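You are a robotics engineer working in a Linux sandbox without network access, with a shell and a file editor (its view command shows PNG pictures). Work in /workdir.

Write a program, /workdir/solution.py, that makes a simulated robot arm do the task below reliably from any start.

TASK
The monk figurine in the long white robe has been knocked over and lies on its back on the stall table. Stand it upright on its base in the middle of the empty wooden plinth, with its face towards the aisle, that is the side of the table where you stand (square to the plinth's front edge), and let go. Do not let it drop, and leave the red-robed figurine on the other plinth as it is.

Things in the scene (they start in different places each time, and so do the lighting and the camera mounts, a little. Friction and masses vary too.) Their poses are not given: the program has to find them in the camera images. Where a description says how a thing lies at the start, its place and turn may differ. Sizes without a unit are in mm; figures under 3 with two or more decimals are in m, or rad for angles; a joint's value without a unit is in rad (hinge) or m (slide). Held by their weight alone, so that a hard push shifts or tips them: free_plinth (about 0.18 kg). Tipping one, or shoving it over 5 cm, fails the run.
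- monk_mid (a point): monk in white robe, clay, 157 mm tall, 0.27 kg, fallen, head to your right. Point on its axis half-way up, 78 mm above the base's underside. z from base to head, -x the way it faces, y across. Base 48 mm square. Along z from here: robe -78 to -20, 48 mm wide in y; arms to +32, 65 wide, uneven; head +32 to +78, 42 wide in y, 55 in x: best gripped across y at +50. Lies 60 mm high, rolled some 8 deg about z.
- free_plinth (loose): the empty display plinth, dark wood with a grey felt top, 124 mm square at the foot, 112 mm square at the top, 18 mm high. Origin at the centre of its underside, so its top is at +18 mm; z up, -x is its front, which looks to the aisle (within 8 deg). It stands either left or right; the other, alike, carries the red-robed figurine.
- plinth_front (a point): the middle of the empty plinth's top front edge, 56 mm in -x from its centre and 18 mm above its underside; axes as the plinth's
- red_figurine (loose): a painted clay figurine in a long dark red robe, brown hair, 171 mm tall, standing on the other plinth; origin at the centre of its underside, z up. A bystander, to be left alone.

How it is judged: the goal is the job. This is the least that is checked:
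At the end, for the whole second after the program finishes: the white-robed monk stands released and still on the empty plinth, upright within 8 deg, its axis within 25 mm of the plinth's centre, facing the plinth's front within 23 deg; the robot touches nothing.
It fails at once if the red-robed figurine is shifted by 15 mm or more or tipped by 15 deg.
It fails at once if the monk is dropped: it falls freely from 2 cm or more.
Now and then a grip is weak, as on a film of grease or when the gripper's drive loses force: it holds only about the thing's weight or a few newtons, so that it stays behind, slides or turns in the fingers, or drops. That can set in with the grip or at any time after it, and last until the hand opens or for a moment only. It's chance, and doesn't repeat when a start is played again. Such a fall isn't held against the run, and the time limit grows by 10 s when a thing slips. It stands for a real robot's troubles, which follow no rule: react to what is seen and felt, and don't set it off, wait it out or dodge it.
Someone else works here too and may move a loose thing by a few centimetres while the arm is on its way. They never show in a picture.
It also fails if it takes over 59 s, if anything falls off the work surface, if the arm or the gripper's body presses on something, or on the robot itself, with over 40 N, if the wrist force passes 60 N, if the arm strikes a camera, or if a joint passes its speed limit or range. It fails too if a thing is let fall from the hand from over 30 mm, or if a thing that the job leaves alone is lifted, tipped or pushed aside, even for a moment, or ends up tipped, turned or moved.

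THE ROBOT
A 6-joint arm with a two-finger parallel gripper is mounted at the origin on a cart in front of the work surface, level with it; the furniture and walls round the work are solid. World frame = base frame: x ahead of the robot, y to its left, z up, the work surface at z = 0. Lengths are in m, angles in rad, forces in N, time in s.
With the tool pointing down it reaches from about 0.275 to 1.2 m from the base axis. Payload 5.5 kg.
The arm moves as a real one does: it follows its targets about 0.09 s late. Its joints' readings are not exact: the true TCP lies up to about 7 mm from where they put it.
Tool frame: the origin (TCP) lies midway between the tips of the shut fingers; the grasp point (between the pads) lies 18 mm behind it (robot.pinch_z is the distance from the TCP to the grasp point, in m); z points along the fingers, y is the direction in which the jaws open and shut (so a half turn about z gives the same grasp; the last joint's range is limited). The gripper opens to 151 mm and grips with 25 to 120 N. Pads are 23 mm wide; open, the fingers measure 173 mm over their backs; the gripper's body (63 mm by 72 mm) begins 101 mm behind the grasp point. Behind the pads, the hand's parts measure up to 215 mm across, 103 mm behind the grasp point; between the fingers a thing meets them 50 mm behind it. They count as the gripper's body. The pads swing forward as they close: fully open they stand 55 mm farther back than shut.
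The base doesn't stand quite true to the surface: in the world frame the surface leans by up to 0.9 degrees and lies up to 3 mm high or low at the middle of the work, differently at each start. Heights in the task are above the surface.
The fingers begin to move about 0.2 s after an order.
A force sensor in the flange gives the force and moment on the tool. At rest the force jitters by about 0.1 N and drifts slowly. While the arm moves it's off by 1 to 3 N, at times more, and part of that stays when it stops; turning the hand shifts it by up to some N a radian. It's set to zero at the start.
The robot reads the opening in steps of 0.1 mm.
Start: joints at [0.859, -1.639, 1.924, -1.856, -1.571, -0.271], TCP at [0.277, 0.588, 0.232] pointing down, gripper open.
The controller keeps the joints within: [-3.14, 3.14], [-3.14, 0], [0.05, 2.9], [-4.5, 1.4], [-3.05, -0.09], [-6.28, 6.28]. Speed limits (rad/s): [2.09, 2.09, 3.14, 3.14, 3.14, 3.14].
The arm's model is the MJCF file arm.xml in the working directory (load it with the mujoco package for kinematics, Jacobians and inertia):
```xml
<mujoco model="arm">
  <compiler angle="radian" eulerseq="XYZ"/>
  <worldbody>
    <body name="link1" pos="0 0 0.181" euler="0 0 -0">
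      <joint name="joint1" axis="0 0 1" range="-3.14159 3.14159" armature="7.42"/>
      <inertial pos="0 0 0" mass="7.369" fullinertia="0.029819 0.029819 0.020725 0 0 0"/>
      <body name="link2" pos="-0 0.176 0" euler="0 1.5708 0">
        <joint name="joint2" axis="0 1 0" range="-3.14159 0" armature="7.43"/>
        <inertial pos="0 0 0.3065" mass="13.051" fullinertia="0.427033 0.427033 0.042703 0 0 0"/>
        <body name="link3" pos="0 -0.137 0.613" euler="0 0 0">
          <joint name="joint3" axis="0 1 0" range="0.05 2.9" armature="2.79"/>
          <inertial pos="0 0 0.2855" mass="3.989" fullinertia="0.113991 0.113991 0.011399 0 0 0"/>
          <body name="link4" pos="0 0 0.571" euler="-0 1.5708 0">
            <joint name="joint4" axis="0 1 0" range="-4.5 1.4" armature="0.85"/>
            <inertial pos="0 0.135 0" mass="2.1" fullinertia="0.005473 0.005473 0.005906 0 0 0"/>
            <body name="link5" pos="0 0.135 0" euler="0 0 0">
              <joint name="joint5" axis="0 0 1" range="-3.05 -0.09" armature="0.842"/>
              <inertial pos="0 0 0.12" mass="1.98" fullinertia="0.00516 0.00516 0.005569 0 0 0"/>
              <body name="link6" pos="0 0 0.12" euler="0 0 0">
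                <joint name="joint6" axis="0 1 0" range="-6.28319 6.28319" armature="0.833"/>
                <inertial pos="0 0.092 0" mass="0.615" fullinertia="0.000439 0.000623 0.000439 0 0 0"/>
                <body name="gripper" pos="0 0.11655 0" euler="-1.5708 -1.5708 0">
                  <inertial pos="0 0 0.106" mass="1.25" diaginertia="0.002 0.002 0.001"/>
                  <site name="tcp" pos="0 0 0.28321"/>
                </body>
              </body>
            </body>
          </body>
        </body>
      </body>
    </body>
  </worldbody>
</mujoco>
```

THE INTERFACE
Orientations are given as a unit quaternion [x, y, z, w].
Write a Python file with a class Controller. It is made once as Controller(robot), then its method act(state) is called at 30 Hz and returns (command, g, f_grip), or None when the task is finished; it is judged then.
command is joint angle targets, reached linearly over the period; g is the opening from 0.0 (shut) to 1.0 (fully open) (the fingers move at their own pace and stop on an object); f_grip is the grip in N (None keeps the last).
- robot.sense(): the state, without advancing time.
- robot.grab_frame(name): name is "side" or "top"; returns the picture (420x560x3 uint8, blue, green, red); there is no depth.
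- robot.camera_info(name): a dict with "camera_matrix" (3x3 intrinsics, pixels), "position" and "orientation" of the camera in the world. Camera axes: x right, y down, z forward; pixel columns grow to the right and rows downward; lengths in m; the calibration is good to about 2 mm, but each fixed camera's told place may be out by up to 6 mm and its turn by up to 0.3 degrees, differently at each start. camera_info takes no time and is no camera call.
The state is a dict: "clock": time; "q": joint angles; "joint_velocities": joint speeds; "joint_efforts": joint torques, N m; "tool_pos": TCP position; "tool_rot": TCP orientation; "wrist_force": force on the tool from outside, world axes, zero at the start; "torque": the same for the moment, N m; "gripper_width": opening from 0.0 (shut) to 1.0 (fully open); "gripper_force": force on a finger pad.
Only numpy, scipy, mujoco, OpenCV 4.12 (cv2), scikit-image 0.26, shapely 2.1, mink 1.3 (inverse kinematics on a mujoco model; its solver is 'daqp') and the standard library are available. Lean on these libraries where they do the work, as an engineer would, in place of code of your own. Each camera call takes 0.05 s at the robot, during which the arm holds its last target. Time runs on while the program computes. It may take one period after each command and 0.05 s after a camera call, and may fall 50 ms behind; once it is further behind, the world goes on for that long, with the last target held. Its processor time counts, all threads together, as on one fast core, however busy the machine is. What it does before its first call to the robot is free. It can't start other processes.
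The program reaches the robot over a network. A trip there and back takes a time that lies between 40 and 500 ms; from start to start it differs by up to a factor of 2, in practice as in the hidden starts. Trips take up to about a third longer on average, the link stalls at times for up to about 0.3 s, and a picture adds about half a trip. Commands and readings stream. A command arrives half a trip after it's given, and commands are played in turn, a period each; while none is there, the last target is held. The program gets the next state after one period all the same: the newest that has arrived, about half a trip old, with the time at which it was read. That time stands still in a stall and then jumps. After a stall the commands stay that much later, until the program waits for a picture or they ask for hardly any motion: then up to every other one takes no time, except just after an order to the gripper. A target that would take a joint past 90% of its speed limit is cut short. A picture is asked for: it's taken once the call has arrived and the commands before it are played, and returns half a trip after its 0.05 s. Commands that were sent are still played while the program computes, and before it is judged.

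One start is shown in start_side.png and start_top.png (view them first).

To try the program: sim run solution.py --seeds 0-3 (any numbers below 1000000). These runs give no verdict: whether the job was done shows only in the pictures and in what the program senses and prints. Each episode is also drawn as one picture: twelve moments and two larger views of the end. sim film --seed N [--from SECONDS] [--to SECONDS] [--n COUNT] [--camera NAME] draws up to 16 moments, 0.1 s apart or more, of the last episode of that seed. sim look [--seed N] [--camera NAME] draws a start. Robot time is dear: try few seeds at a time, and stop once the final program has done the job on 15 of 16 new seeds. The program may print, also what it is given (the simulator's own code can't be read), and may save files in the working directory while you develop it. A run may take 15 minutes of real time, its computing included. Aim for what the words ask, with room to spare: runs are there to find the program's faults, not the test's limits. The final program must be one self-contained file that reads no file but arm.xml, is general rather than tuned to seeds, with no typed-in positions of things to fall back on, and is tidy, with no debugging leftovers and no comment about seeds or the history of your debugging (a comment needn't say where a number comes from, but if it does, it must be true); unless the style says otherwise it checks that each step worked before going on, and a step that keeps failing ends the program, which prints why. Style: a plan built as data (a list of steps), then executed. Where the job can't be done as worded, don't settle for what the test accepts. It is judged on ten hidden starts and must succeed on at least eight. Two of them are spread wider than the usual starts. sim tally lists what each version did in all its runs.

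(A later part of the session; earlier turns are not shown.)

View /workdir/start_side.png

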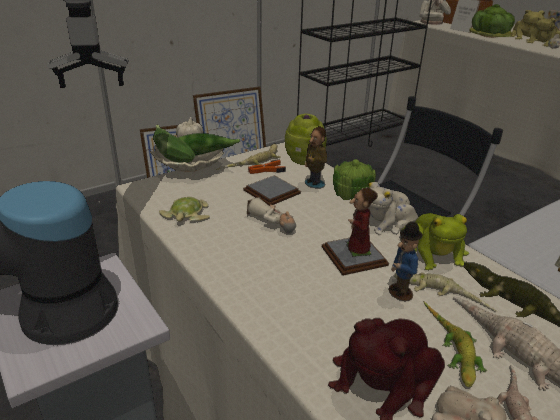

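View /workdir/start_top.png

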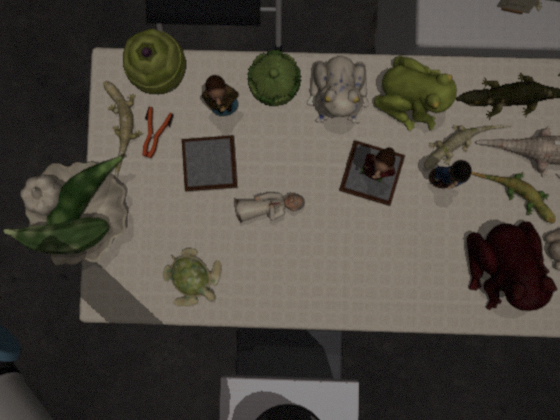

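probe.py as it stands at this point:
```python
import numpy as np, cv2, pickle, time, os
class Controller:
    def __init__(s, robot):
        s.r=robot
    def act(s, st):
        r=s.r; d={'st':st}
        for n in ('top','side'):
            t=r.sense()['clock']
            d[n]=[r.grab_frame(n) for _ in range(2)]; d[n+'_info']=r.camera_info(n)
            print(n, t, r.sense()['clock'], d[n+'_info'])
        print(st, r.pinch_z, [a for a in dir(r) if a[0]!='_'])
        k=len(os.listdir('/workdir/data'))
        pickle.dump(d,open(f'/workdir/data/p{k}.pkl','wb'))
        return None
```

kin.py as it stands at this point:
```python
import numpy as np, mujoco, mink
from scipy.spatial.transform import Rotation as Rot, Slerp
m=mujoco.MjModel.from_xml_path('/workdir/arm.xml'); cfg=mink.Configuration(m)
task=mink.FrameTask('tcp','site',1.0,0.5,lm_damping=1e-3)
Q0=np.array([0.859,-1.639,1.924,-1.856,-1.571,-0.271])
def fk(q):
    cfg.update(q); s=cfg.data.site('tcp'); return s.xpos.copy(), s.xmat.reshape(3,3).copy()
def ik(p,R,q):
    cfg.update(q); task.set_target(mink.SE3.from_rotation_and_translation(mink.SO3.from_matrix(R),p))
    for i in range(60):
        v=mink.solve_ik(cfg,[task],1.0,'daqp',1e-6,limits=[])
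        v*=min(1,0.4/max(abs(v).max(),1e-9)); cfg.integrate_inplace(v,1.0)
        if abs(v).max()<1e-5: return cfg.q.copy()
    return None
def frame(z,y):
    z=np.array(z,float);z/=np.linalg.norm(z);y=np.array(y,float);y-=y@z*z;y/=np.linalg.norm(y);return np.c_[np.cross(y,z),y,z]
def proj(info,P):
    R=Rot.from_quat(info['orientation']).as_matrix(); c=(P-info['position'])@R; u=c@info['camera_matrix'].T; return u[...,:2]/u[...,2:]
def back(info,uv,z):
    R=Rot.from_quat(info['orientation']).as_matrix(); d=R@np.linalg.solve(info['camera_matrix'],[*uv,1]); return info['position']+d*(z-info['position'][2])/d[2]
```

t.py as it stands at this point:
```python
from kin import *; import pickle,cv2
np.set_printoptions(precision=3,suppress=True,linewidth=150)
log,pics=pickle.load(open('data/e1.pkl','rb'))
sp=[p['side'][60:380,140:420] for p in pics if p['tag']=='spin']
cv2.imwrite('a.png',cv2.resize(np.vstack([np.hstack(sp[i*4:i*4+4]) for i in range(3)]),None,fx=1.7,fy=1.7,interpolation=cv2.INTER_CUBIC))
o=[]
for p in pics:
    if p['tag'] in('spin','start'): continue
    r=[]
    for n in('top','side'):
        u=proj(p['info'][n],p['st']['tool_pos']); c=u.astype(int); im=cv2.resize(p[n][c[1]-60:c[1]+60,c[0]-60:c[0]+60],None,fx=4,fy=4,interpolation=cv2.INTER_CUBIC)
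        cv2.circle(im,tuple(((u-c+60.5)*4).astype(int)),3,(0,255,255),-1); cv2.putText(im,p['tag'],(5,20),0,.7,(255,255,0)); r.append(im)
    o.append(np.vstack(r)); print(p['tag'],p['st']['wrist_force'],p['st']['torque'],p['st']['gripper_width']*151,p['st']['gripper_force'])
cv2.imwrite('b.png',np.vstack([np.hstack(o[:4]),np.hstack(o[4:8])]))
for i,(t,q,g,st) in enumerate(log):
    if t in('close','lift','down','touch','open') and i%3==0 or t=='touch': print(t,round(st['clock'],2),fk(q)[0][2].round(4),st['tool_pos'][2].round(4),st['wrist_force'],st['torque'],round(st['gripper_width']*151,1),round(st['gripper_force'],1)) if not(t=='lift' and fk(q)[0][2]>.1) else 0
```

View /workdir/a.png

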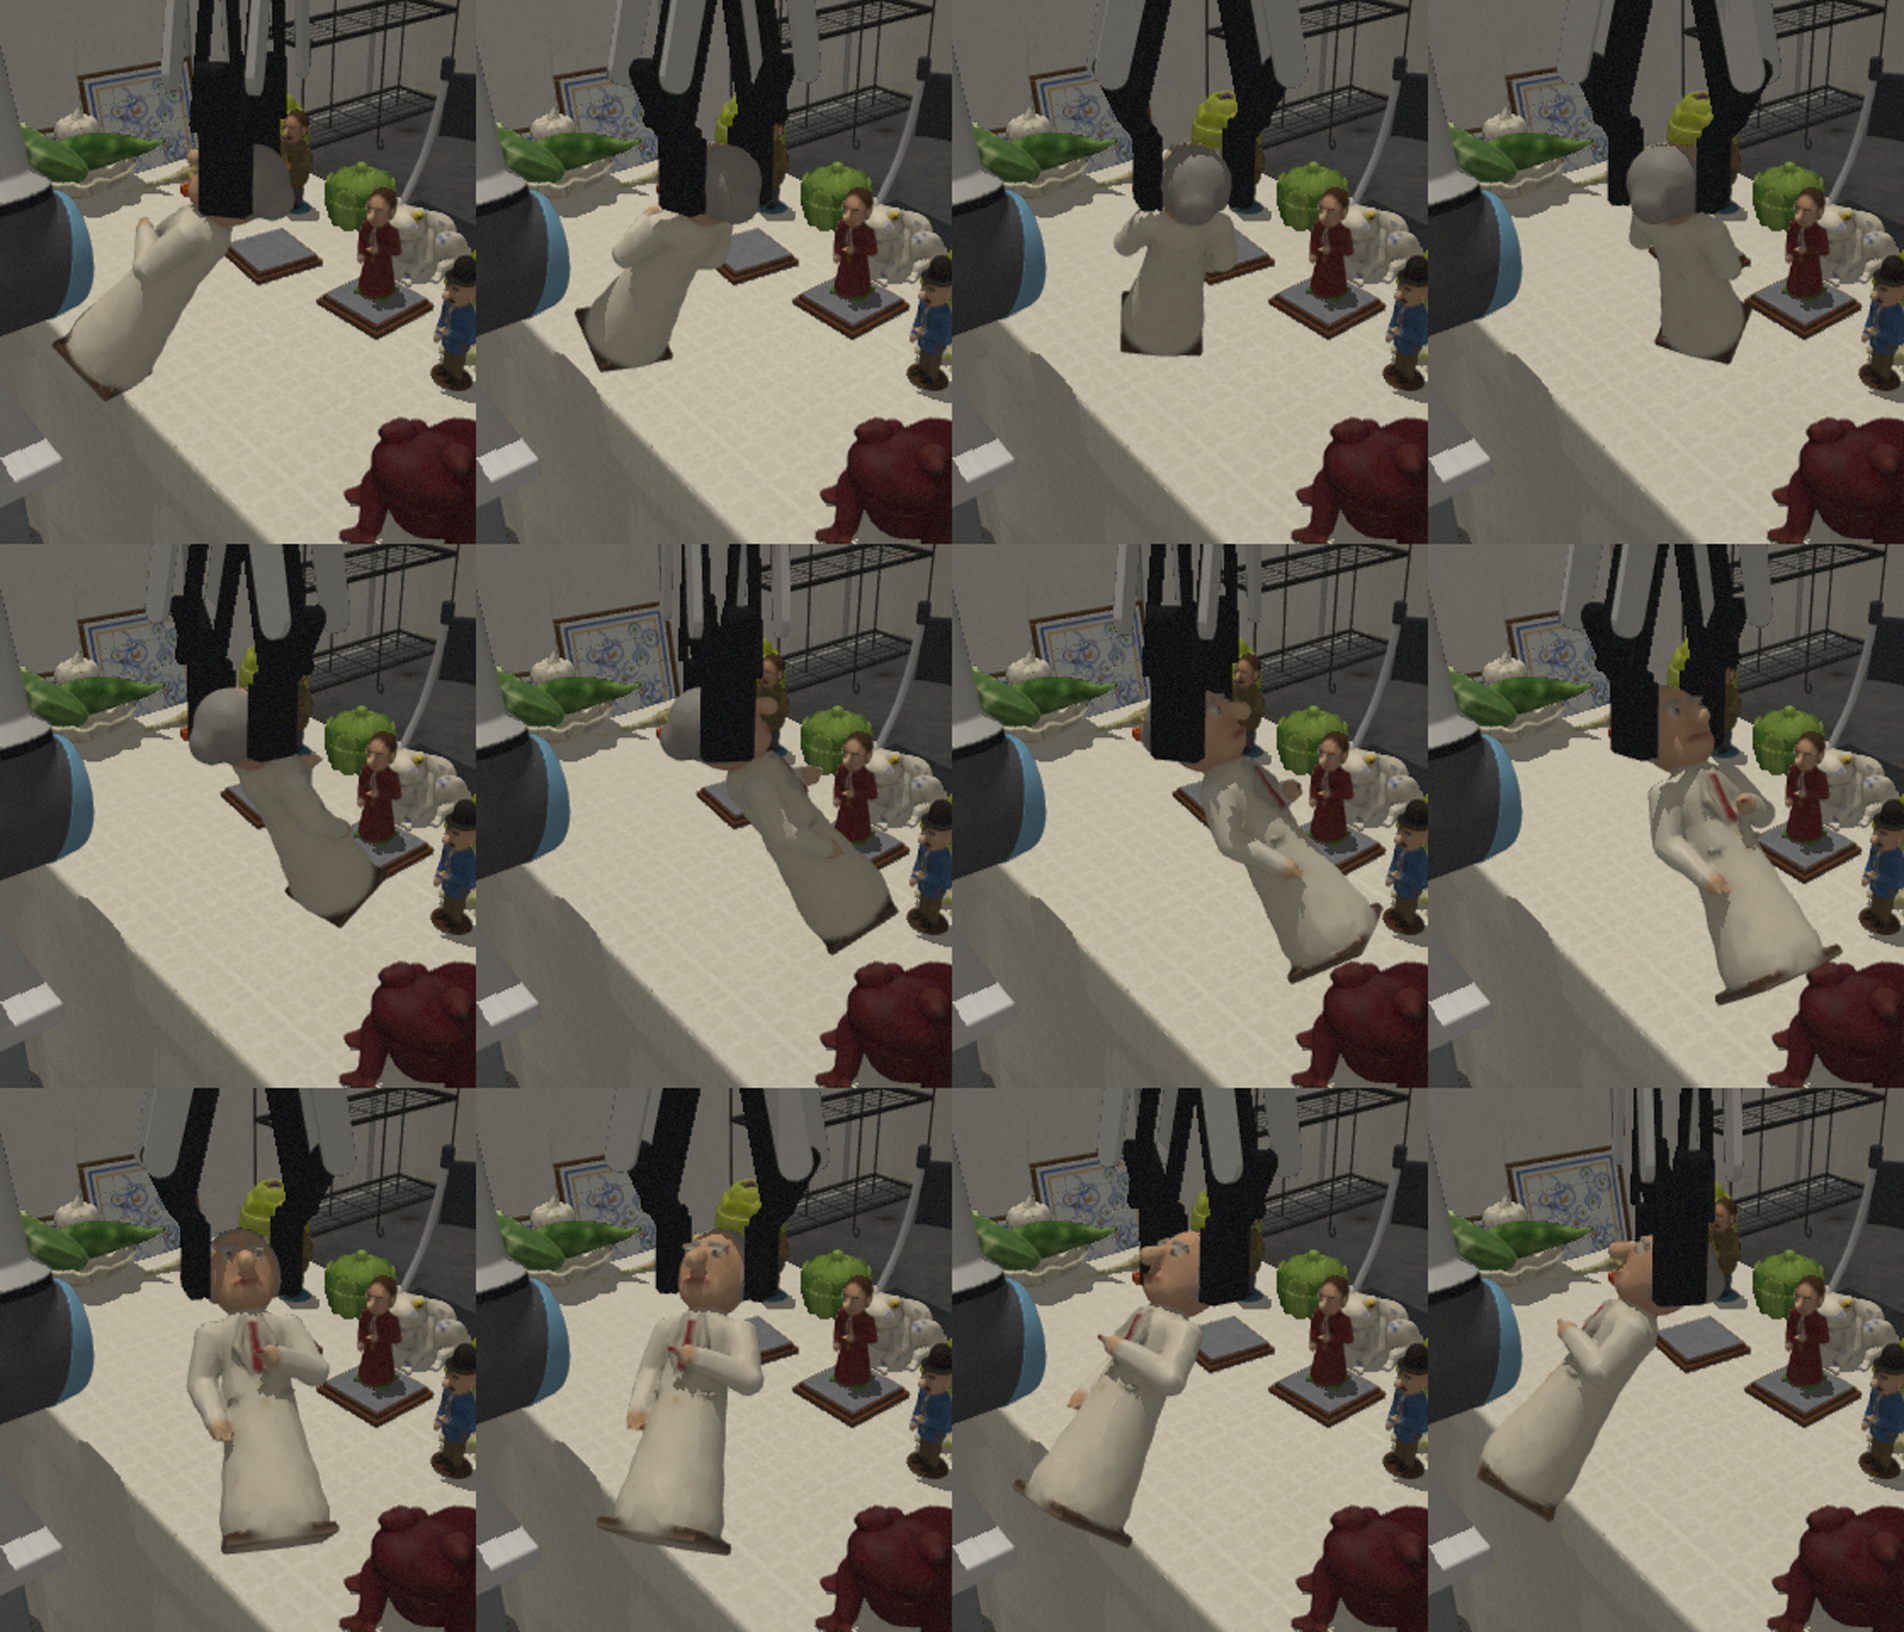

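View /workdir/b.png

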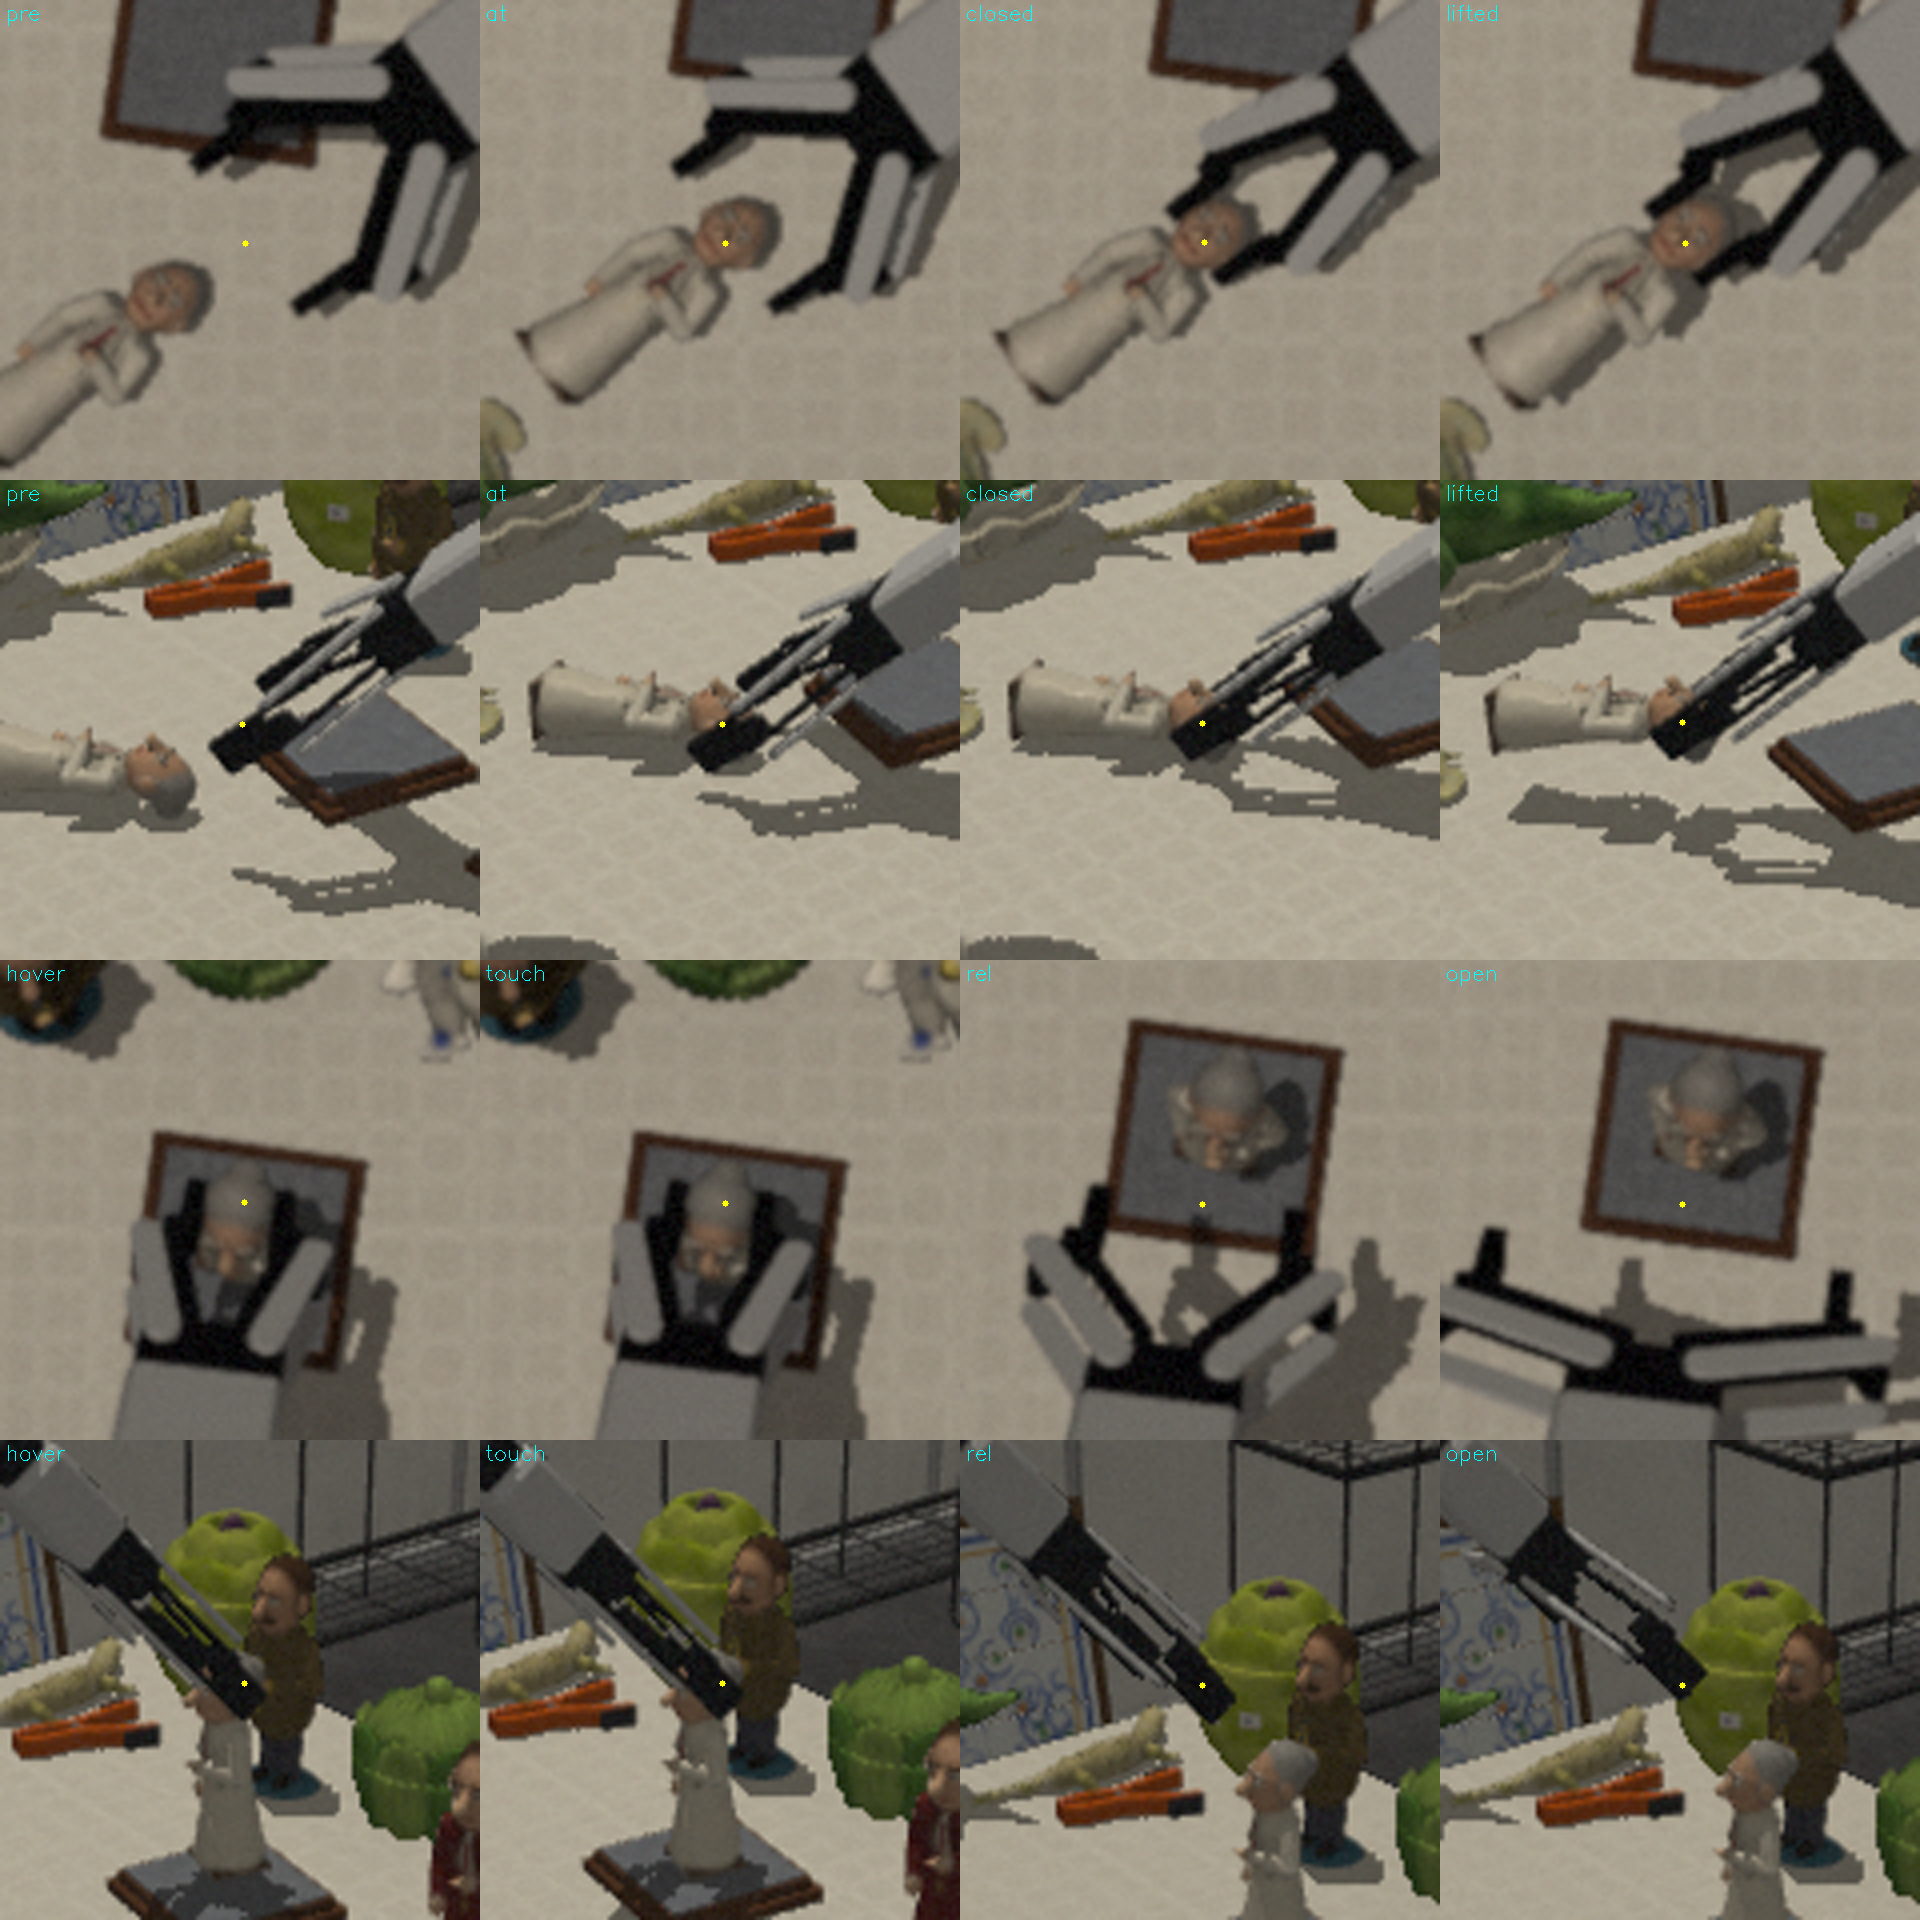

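```bash
cd /workdir; cat > probe.py <<'E'
import pickle, os
class Controller:
    def __init__(s, robot): s.r=robot
    def act(s, st):
        r=s.r; d={'st':st}
        for n in ('top','side'):
            d[n]=[r.grab_frame(n)]; d[n+'_info']=r.camera_info(n)
        k=len([f for f in os.listdir('/workdir/data') if f[0]=='p'])
        pickle.dump(d,open(f'/workdir/data/p{k}.pkl','wb'))
E
for s in 2 4 6 7 8 10 11 13; do sim run probe.py --seeds $s | head -1; done
cat > t.py <<'E'
from kin import *; import pickle,cv2
log,pics=pickle.load(open('data/e1.pkl','rb'))
sp=[p for p in pics if p['tag']=='spin']; B=pics[0]['side'].astype(np.float32)
o=[]
for p in sp:
    I=p['side'].astype(np.float32); g=np.median(I[300:330,350:400]/B[300:330,350:400],axis=(0,1))
    d=np.abs(cv2.GaussianBlur(I-B*g,(0,0),.7)).max(2); o.append(np.clip(d*8,0,255)[60:380,140:420])
cv2.imwrite('a.png',np.vstack([np.hstack(o[i*4:i*4+4]) for i in range(3)]))
E
python t.py
```

View /workdir/a.png

```text
seed 2: ran (1.87 s)
seed 4: ran (1.9 s)
seed 6: ran (2.03 s)
seed 7: ran (2.02 s)
seed 8: ran (1.98 s)
seed 10: ran (1.97 s)
seed 11: ran (1.76 s)
seed 13: ran (1.83 s)
[ WARN:0@0.170] global loadsave.cpp:1063 imwrite_ Unsupported depth image for selected encoder is fallbacked to CV_8U.
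```

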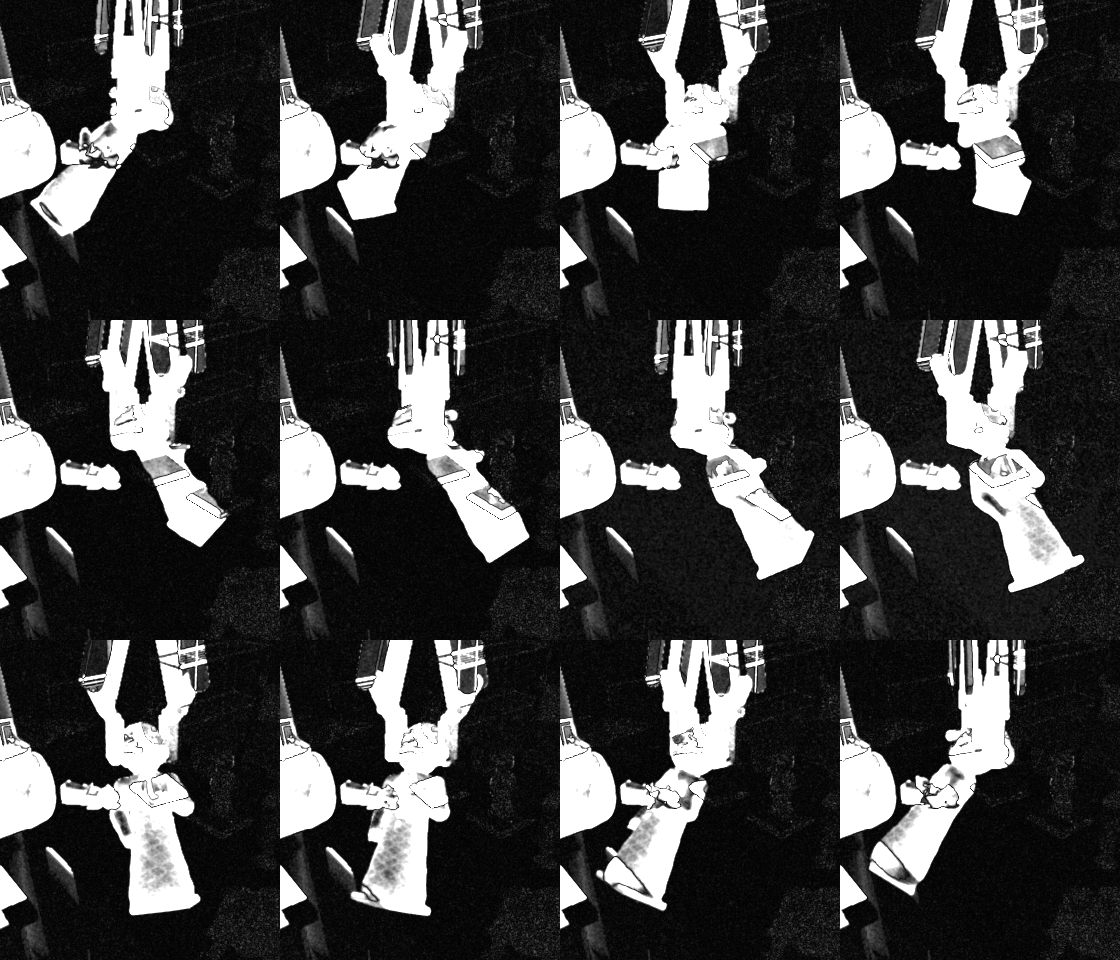

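```bash
cd /workdir; cat > fit.py <<'E'
from kin import *; import pickle,cv2
from scipy.optimize import least_squares
from scipy import ndimage as ndi
np.set_printoptions(precision=1,suppress=True,linewidth=150)
log,pics=pickle.load(open('data/e1.pkl','rb'))
sp=[p for p in pics if p['tag']=='spin']; B=pics[0]['side'].astype(np.float32); info=sp[0]['info']['side']
Bm=np.median([p['side'] for p in sp[3:8]],axis=0); B[195:240,190:270]=np.where(np.arange(190,270)[None,:,None]<262,sp[5]['side'][195:240,190:270],B[195:240,190:270])
V=[]
for p in sp:
    I=p['side'].astype(np.float32); g=np.median(I[300:330,200:215]/B[300:330,200:215],axis=(0,1))*0+np.median(I[100:150,400:450]/(B[100:150,400:450]+.01),axis=(0,1))
    d=np.abs(cv2.GaussianBlur(I-B*g,(0,0),.5)).max(2)>11
    d=ndi.binary_fill_holes(ndi.binary_closing(d[:,:],np.ones((2,2)))&(np.arange(420)[:,None]>150))|d
    dark=ndi.binary_dilation(ndi.binary_opening(I.max(2)<28,np.ones((3,3))),iterations=1)
    V.append((p['st']['tool_pos'],Rot.from_quat(p['st']['tool_rot']).as_matrix(),cv2.GaussianBlur(d.astype(np.float32),(0,0),.7),dark,I))
# parts: A centre, A radii, B centre, B radii
P0=np.array([
[0,0,-72,24,24,3, 0,0,-20,17,18,3],
[0,0,-20,17,18,3, 0,0,22,14,19,8],
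[0,20,22,7,7,7, 2,27,0,7,7,7],
[2,27,0,7,7,7, -6,23,-16,5,5,5],
[0,-20,22,7,7,7, -3,-31,0,7,7,7],
[-3,-31,0,7,7,7, -20,-8,4,5,5,5],
[-5,0,46,16,16,16, -3,0,60,18,18,16],
[5,0,60,18,18,17, 20,0,62,12,12,12],
[-22,0,56,3,3,3, -27,0,50,4,4,4],
],float)
k=np.arange(120)+.5; S=np.c_[np.cos(k*2.39996)*np.sqrt(1-(1-k/60)**2),np.sin(k*2.39996)*np.sqrt(1-(1-k/60)**2),1-k/60]
ph=np.radians(50); G=frame([np.cos(ph),0,-np.sin(ph)],[0,1,0])
box=np.array([[x,y,z] for x in(-24,24) for y in(-24,24) for z in(-78,-74)],float)
def hulls(x,v):
    P=P0+x[9:].reshape(P0.shape); Rm=G.T@Rot.from_rotvec(x[3:6]/100).as_matrix(); t=np.array([0,0,-15])+x[:3]-Rm@[0,0,55]
    return [cv2.convexHull(proj(info,(pts@Rm.T+t)@v[1].T/1000+v[0]+x[6:9]/1000).astype(np.float32))[:,0] for pts in [box]+[np.r_[p[:3]+S*p[3:6],p[6:9]+S*p[9:]] for p in P]]
def res(x):
    r=[]
    for v in V:
        m=np.zeros((240*4,230*4),np.uint8)
        for h in hulls(x,v): cv2.fillConvexPoly(m,np.round(((h-[185,125]+.5)*4-.5)*16).astype(np.int32),255,cv2.LINE_8,4)
        m=cv2.GaussianBlur(cv2.resize(m,(230,240),interpolation=cv2.INTER_AREA).astype(np.float32)/255,(0,0),.7)
        e=((m-v[2][125:365,185:415])*~v[3][125:365,185:415]); e[:25]=0
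        r.append(cv2.resize(e,None,fx=.5,fy=.5,interpolation=cv2.INTER_AREA).ravel())
    return np.r_[np.concatenate(r),x[9:]*.35,x[:9]*.05]
x=np.zeros(9+P0.size)
for it in range(22):
    n=9 if it<10 else len(x); r=res(x); h=2. if it<6 else .7
    J=np.stack([(res(x+h*e)-res(x-h*e))/(2*h) for e in np.eye(len(x))[:n]],1)
    dx=np.zeros_like(x); dx[:n]=-np.linalg.solve(J.T@J+.05*np.eye(n),J.T@r)
    x=min([x+a*dx for a in(0,.5,1,2,3)],key=lambda y:(res(y)**2).sum()); print((r**2).sum(),x[:9])
print(P0+x[9:].reshape(P0.shape)); np.save('data/x.npy',x)
o=[]
for v in V:
    im=cv2.resize(v[4][125:365,185:415].astype(np.uint8),None,fx=2,fy=2,interpolation=cv2.INTER_CUBIC)
    for h in hulls(x,v): cv2.polylines(im,[((h-[185,125]+.5)*2).astype(np.int32)],True,(0,255,255))
    o.append(im)
cv2.imwrite('a.png',np.vstack([np.hstack(o[i*4:i*4+4]) for i in range(3)]))
E
time python fit.py
```

View /workdir/a.png

```text
14157.829423607633 [-0.4  1.6 24.5 -3.  -3.8  4.1 -3.6 -3.  25.3]
10787.834828486282 [ 0.7  1.9 30.4 -3.7 -9.3  2.2 -2.5 -1.7 30. ]
9824.07216695819 [ 0.5  1.5 24.9 -3.  -7.8 -2.7  0.9  1.  21. ]
9589.813883357394 [ 0.7  1.5 25.  -2.8 -8.3 -5.2  1.4  2.6 19.2]
9442.373342415372 [ 0.9  1.1 23.4 -2.3 -7.8 -8.6  2.9  4.1 15.8]
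9387.338801748674 [ 1.   1.1 22.3 -2.2 -8.  -9.2  3.2  4.9 13.8]
9374.0042126986 [ 0.9  1.1 21.2 -2.3 -7.8 -9.2  3.   4.4 12.8]
9368.210874271788 [ 0.9  1.1 21.2 -2.3 -7.8 -9.2  3.   4.4 12.8]
9368.210874271788 [ 0.9  1.1 21.2 -2.3 -7.8 -9.2  3.   4.4 12.8]
9368.210874271788 [ 0.9  1.1 21.2 -2.3 -7.8 -9.2  3.   4.4 12.8]
9368.210874271788 [ 0.6  2.1 20.5 -3.  -6.1 -9.7  4.4  6.6 10.1]
8662.764284256313 [  1.5   1.8  22.1  -2.6  -6.  -11.    6.    8.8   9.7]
8505.685333065785 [  2.    1.8  21.3  -2.6  -6.6 -11.4   5.6   8.2  10. ]
8416.30869105578 [  2.3   1.5  20.2  -2.3  -6.9 -12.2   6.1   8.8   8.2]
8362.551909758044 [  2.2   1.6  20.7  -2.4  -6.8 -12.2   6.    8.6   8.9]
8361.782216411677 [  2.2   1.7  19.8  -2.6  -6.7 -11.5   5.9   8.5   8. ]
8331.32602513727 [  2.4   1.8  19.5  -2.6  -7.  -11.4   5.8   8.5   7.8]
8319.492749038838 [  2.4   1.8  19.5  -2.6  -7.  -11.4   5.8   8.5   7.8]
8319.492749038838 [  2.4   1.8  19.5  -2.6  -7.  -11.4   5.8   8.5   7.8]
8319.492749038838 [  2.4   1.8  19.5  -2.6  -7.  -11.4   5.8   8.5   7.8]
8319.492749038838 [  2.4   1.8  19.5  -2.6  -7.  -11.4   5.8   8.5   7.8]
8319.492749038838 [  2.4   1.8  19.5  -2.6  -7.  -11.4   5.8   8.5   7.8]
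[[  2.2  -0.1 -71.1  25.9  26.3   3.8   2.3  -1.  -20.8  18.5  18.    1.5]
 [  1.8  -0.3 -20.3  17.9  18.9   3.8   1.2  -0.7  21.7  17.2  18.6  11.3]
 [ -0.4  19.9  22.    5.5   9.9   7.9   1.8  26.9   2.    8.3   8.7   7.5]
 [ -0.2  28.9  -2.1  11.3   4.4   6.1  -9.2  20.  -19.9   9.5   4.5  10.9]
 [  2.1 -21.6  22.7   8.3   7.4   6.9  -0.8 -29.4  -1.1   8.3   7.4   8.2]
 [ -3.1 -33.9  -5.8  14.2  11.6  -0.1 -21.8  -1.6   3.3   8.3   3.5   6.7]
 [ -1.   -2.9  44.7  19.   16.4  15.9  -2.9  -1.5  59.9  17.5  19.3  16.1]
 [  7.   -1.6  59.5  18.2  22.2  19.9  19.3  -1.4  60.9  12.3  11.3  11.8]
 [-21.6   0.2  55.6   3.    3.    2.8 -25.   -0.9  49.2   4.3   3.6   4.7]]

real	0m40.031s
user	0m46.650s
sys	0m1.605s
```

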